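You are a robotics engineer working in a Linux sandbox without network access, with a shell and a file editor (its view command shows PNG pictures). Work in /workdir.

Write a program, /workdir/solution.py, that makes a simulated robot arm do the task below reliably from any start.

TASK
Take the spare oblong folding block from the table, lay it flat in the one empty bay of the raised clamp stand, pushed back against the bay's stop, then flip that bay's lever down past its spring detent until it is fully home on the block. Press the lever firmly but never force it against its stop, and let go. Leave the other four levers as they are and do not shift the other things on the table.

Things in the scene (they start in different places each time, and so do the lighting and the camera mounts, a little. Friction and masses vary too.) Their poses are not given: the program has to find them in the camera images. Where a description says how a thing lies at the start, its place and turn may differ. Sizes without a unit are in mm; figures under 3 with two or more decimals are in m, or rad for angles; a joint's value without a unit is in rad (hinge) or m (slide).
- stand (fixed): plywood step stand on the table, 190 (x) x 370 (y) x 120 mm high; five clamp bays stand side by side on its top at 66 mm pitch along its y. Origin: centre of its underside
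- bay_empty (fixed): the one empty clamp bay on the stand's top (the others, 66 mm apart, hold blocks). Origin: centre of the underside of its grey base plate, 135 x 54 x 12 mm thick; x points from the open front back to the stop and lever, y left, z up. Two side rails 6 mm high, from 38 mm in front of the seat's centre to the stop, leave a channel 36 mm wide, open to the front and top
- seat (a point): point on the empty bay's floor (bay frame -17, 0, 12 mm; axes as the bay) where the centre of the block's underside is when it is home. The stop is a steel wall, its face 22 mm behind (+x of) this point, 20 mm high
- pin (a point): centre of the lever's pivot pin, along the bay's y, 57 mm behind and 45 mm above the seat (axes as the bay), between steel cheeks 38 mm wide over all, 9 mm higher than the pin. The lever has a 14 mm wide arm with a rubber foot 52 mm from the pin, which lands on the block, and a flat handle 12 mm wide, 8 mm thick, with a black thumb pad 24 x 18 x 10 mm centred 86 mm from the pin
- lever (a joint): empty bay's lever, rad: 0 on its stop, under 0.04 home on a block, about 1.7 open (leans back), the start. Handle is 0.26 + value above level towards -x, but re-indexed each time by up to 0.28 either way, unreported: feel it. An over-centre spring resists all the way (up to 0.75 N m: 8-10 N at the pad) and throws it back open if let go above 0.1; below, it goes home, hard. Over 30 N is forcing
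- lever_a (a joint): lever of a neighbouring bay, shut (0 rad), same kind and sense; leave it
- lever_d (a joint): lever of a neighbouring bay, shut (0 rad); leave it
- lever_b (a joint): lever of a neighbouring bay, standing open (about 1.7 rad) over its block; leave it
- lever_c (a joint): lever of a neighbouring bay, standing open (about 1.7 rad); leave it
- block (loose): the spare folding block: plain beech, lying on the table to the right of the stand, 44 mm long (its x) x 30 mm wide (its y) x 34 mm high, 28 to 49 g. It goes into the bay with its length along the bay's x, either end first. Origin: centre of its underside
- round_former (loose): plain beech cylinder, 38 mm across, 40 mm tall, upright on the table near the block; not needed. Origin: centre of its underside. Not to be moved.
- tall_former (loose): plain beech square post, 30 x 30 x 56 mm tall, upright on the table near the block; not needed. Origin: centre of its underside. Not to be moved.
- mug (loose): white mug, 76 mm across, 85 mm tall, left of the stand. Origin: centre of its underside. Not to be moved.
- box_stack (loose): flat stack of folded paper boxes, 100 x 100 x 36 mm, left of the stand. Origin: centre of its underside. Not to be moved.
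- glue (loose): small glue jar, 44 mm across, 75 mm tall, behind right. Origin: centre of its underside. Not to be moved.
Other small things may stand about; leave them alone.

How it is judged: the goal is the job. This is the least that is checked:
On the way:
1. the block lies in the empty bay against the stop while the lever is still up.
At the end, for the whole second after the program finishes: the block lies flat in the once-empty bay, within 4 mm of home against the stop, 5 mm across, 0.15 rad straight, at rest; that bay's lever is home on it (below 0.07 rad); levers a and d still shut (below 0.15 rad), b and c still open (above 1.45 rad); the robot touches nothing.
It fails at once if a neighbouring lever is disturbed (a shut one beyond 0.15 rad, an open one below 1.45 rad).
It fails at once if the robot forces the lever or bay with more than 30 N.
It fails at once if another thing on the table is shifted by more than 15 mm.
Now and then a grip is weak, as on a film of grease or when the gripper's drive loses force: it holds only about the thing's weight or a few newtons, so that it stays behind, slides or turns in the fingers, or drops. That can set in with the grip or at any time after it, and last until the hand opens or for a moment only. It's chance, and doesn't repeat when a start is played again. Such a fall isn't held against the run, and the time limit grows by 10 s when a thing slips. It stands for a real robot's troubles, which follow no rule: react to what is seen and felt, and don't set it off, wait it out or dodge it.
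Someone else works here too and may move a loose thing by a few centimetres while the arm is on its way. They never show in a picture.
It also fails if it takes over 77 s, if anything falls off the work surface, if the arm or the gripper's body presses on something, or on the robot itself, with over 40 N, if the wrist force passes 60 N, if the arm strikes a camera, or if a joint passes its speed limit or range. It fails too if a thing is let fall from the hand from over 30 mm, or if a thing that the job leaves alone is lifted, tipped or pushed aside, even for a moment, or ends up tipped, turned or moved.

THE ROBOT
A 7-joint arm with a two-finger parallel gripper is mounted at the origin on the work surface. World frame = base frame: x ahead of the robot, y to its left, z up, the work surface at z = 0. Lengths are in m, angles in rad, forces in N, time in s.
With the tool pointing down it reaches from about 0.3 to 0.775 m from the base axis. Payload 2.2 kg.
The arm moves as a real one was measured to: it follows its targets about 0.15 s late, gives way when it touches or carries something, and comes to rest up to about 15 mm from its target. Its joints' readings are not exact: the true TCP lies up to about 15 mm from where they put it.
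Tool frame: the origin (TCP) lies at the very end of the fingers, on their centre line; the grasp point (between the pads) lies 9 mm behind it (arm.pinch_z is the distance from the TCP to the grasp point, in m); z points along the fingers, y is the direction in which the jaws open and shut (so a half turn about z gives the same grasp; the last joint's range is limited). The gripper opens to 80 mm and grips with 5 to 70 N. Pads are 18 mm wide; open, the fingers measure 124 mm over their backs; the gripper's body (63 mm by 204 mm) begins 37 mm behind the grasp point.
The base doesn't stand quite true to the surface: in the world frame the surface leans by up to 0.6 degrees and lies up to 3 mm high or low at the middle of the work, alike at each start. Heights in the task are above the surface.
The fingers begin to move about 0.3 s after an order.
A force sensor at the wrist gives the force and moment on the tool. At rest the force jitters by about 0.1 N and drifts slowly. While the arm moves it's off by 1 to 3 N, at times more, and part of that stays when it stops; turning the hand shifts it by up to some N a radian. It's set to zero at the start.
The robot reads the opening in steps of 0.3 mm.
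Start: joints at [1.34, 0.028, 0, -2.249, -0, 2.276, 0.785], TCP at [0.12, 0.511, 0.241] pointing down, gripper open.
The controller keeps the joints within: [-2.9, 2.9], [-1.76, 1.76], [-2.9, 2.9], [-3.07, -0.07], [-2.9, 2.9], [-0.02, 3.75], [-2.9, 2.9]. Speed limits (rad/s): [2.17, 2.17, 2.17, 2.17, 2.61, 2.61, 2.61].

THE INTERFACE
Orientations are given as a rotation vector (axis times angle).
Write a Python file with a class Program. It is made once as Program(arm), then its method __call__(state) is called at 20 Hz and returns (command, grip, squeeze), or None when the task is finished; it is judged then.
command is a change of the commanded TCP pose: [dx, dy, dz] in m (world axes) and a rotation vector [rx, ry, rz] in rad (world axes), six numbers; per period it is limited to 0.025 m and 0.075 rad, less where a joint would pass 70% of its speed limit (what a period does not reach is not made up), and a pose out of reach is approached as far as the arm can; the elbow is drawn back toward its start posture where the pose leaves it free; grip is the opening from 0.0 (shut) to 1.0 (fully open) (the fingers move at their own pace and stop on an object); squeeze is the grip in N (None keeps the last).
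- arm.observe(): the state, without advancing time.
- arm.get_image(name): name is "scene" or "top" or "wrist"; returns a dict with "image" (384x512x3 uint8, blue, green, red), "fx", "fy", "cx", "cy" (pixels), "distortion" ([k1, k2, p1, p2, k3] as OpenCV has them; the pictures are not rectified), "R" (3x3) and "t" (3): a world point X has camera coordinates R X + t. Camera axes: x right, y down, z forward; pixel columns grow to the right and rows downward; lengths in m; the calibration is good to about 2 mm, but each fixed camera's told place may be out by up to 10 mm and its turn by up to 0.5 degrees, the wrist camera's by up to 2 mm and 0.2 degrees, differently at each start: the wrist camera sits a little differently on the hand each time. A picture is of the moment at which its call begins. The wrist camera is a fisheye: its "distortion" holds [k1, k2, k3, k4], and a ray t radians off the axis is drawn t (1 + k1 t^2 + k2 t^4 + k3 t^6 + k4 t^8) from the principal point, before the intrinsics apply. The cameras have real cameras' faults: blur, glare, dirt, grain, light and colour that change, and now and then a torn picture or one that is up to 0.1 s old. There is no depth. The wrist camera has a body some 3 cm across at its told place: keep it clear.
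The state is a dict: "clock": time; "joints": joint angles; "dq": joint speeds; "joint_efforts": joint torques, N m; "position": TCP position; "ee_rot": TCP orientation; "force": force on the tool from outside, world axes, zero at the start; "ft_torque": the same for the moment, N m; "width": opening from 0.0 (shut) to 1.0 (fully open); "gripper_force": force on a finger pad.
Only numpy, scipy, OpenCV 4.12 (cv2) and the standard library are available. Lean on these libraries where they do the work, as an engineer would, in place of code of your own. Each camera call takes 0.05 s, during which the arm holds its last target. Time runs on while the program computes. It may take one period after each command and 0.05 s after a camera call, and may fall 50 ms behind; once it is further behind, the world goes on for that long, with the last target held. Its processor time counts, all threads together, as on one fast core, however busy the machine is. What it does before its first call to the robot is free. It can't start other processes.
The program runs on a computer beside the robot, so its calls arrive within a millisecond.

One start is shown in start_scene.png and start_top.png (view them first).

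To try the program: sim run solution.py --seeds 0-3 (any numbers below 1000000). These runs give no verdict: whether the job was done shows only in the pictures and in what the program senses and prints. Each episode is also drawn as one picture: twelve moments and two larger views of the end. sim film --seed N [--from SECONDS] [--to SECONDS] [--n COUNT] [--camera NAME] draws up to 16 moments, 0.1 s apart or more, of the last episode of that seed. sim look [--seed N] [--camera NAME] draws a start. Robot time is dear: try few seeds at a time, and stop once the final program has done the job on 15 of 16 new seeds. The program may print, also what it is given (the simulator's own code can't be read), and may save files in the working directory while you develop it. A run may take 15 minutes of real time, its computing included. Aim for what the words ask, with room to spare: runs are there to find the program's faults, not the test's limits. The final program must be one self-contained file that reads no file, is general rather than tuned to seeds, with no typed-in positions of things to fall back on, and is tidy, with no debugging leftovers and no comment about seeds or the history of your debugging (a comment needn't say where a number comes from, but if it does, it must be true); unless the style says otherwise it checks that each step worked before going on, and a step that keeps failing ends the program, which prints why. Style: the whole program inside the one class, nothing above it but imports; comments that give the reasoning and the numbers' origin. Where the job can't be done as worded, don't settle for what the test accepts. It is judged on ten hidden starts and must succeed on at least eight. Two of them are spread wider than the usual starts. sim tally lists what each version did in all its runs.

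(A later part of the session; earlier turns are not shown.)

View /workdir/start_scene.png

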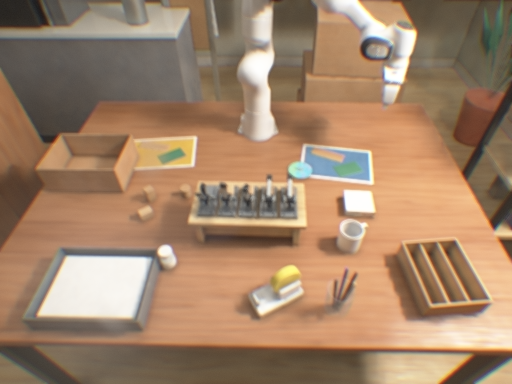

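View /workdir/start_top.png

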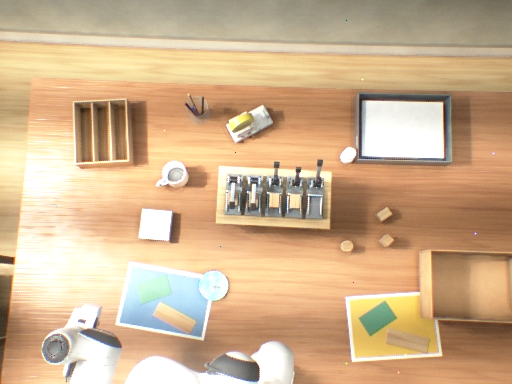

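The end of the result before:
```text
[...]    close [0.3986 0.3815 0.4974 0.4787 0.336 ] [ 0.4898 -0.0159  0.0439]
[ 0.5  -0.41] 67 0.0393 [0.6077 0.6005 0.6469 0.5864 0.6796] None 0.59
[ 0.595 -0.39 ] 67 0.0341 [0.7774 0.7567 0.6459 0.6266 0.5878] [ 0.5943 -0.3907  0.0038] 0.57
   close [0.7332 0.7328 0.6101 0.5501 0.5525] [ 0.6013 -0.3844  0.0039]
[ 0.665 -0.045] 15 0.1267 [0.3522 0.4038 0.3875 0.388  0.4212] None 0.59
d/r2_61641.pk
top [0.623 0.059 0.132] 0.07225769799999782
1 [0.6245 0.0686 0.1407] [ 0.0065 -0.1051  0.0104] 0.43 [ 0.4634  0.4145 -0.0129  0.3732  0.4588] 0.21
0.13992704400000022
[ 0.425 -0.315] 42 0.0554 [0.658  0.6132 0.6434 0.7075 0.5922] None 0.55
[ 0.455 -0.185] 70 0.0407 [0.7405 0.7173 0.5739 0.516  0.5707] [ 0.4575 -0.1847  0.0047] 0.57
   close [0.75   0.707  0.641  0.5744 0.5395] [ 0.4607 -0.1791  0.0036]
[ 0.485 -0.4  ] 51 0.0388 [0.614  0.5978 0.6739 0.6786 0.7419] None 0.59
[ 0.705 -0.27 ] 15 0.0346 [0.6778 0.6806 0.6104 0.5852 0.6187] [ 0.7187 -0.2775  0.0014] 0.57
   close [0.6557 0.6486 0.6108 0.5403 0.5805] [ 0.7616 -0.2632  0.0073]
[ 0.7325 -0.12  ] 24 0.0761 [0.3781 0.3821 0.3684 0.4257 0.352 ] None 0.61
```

View /workdir/v.png

View /workdir/v2.png

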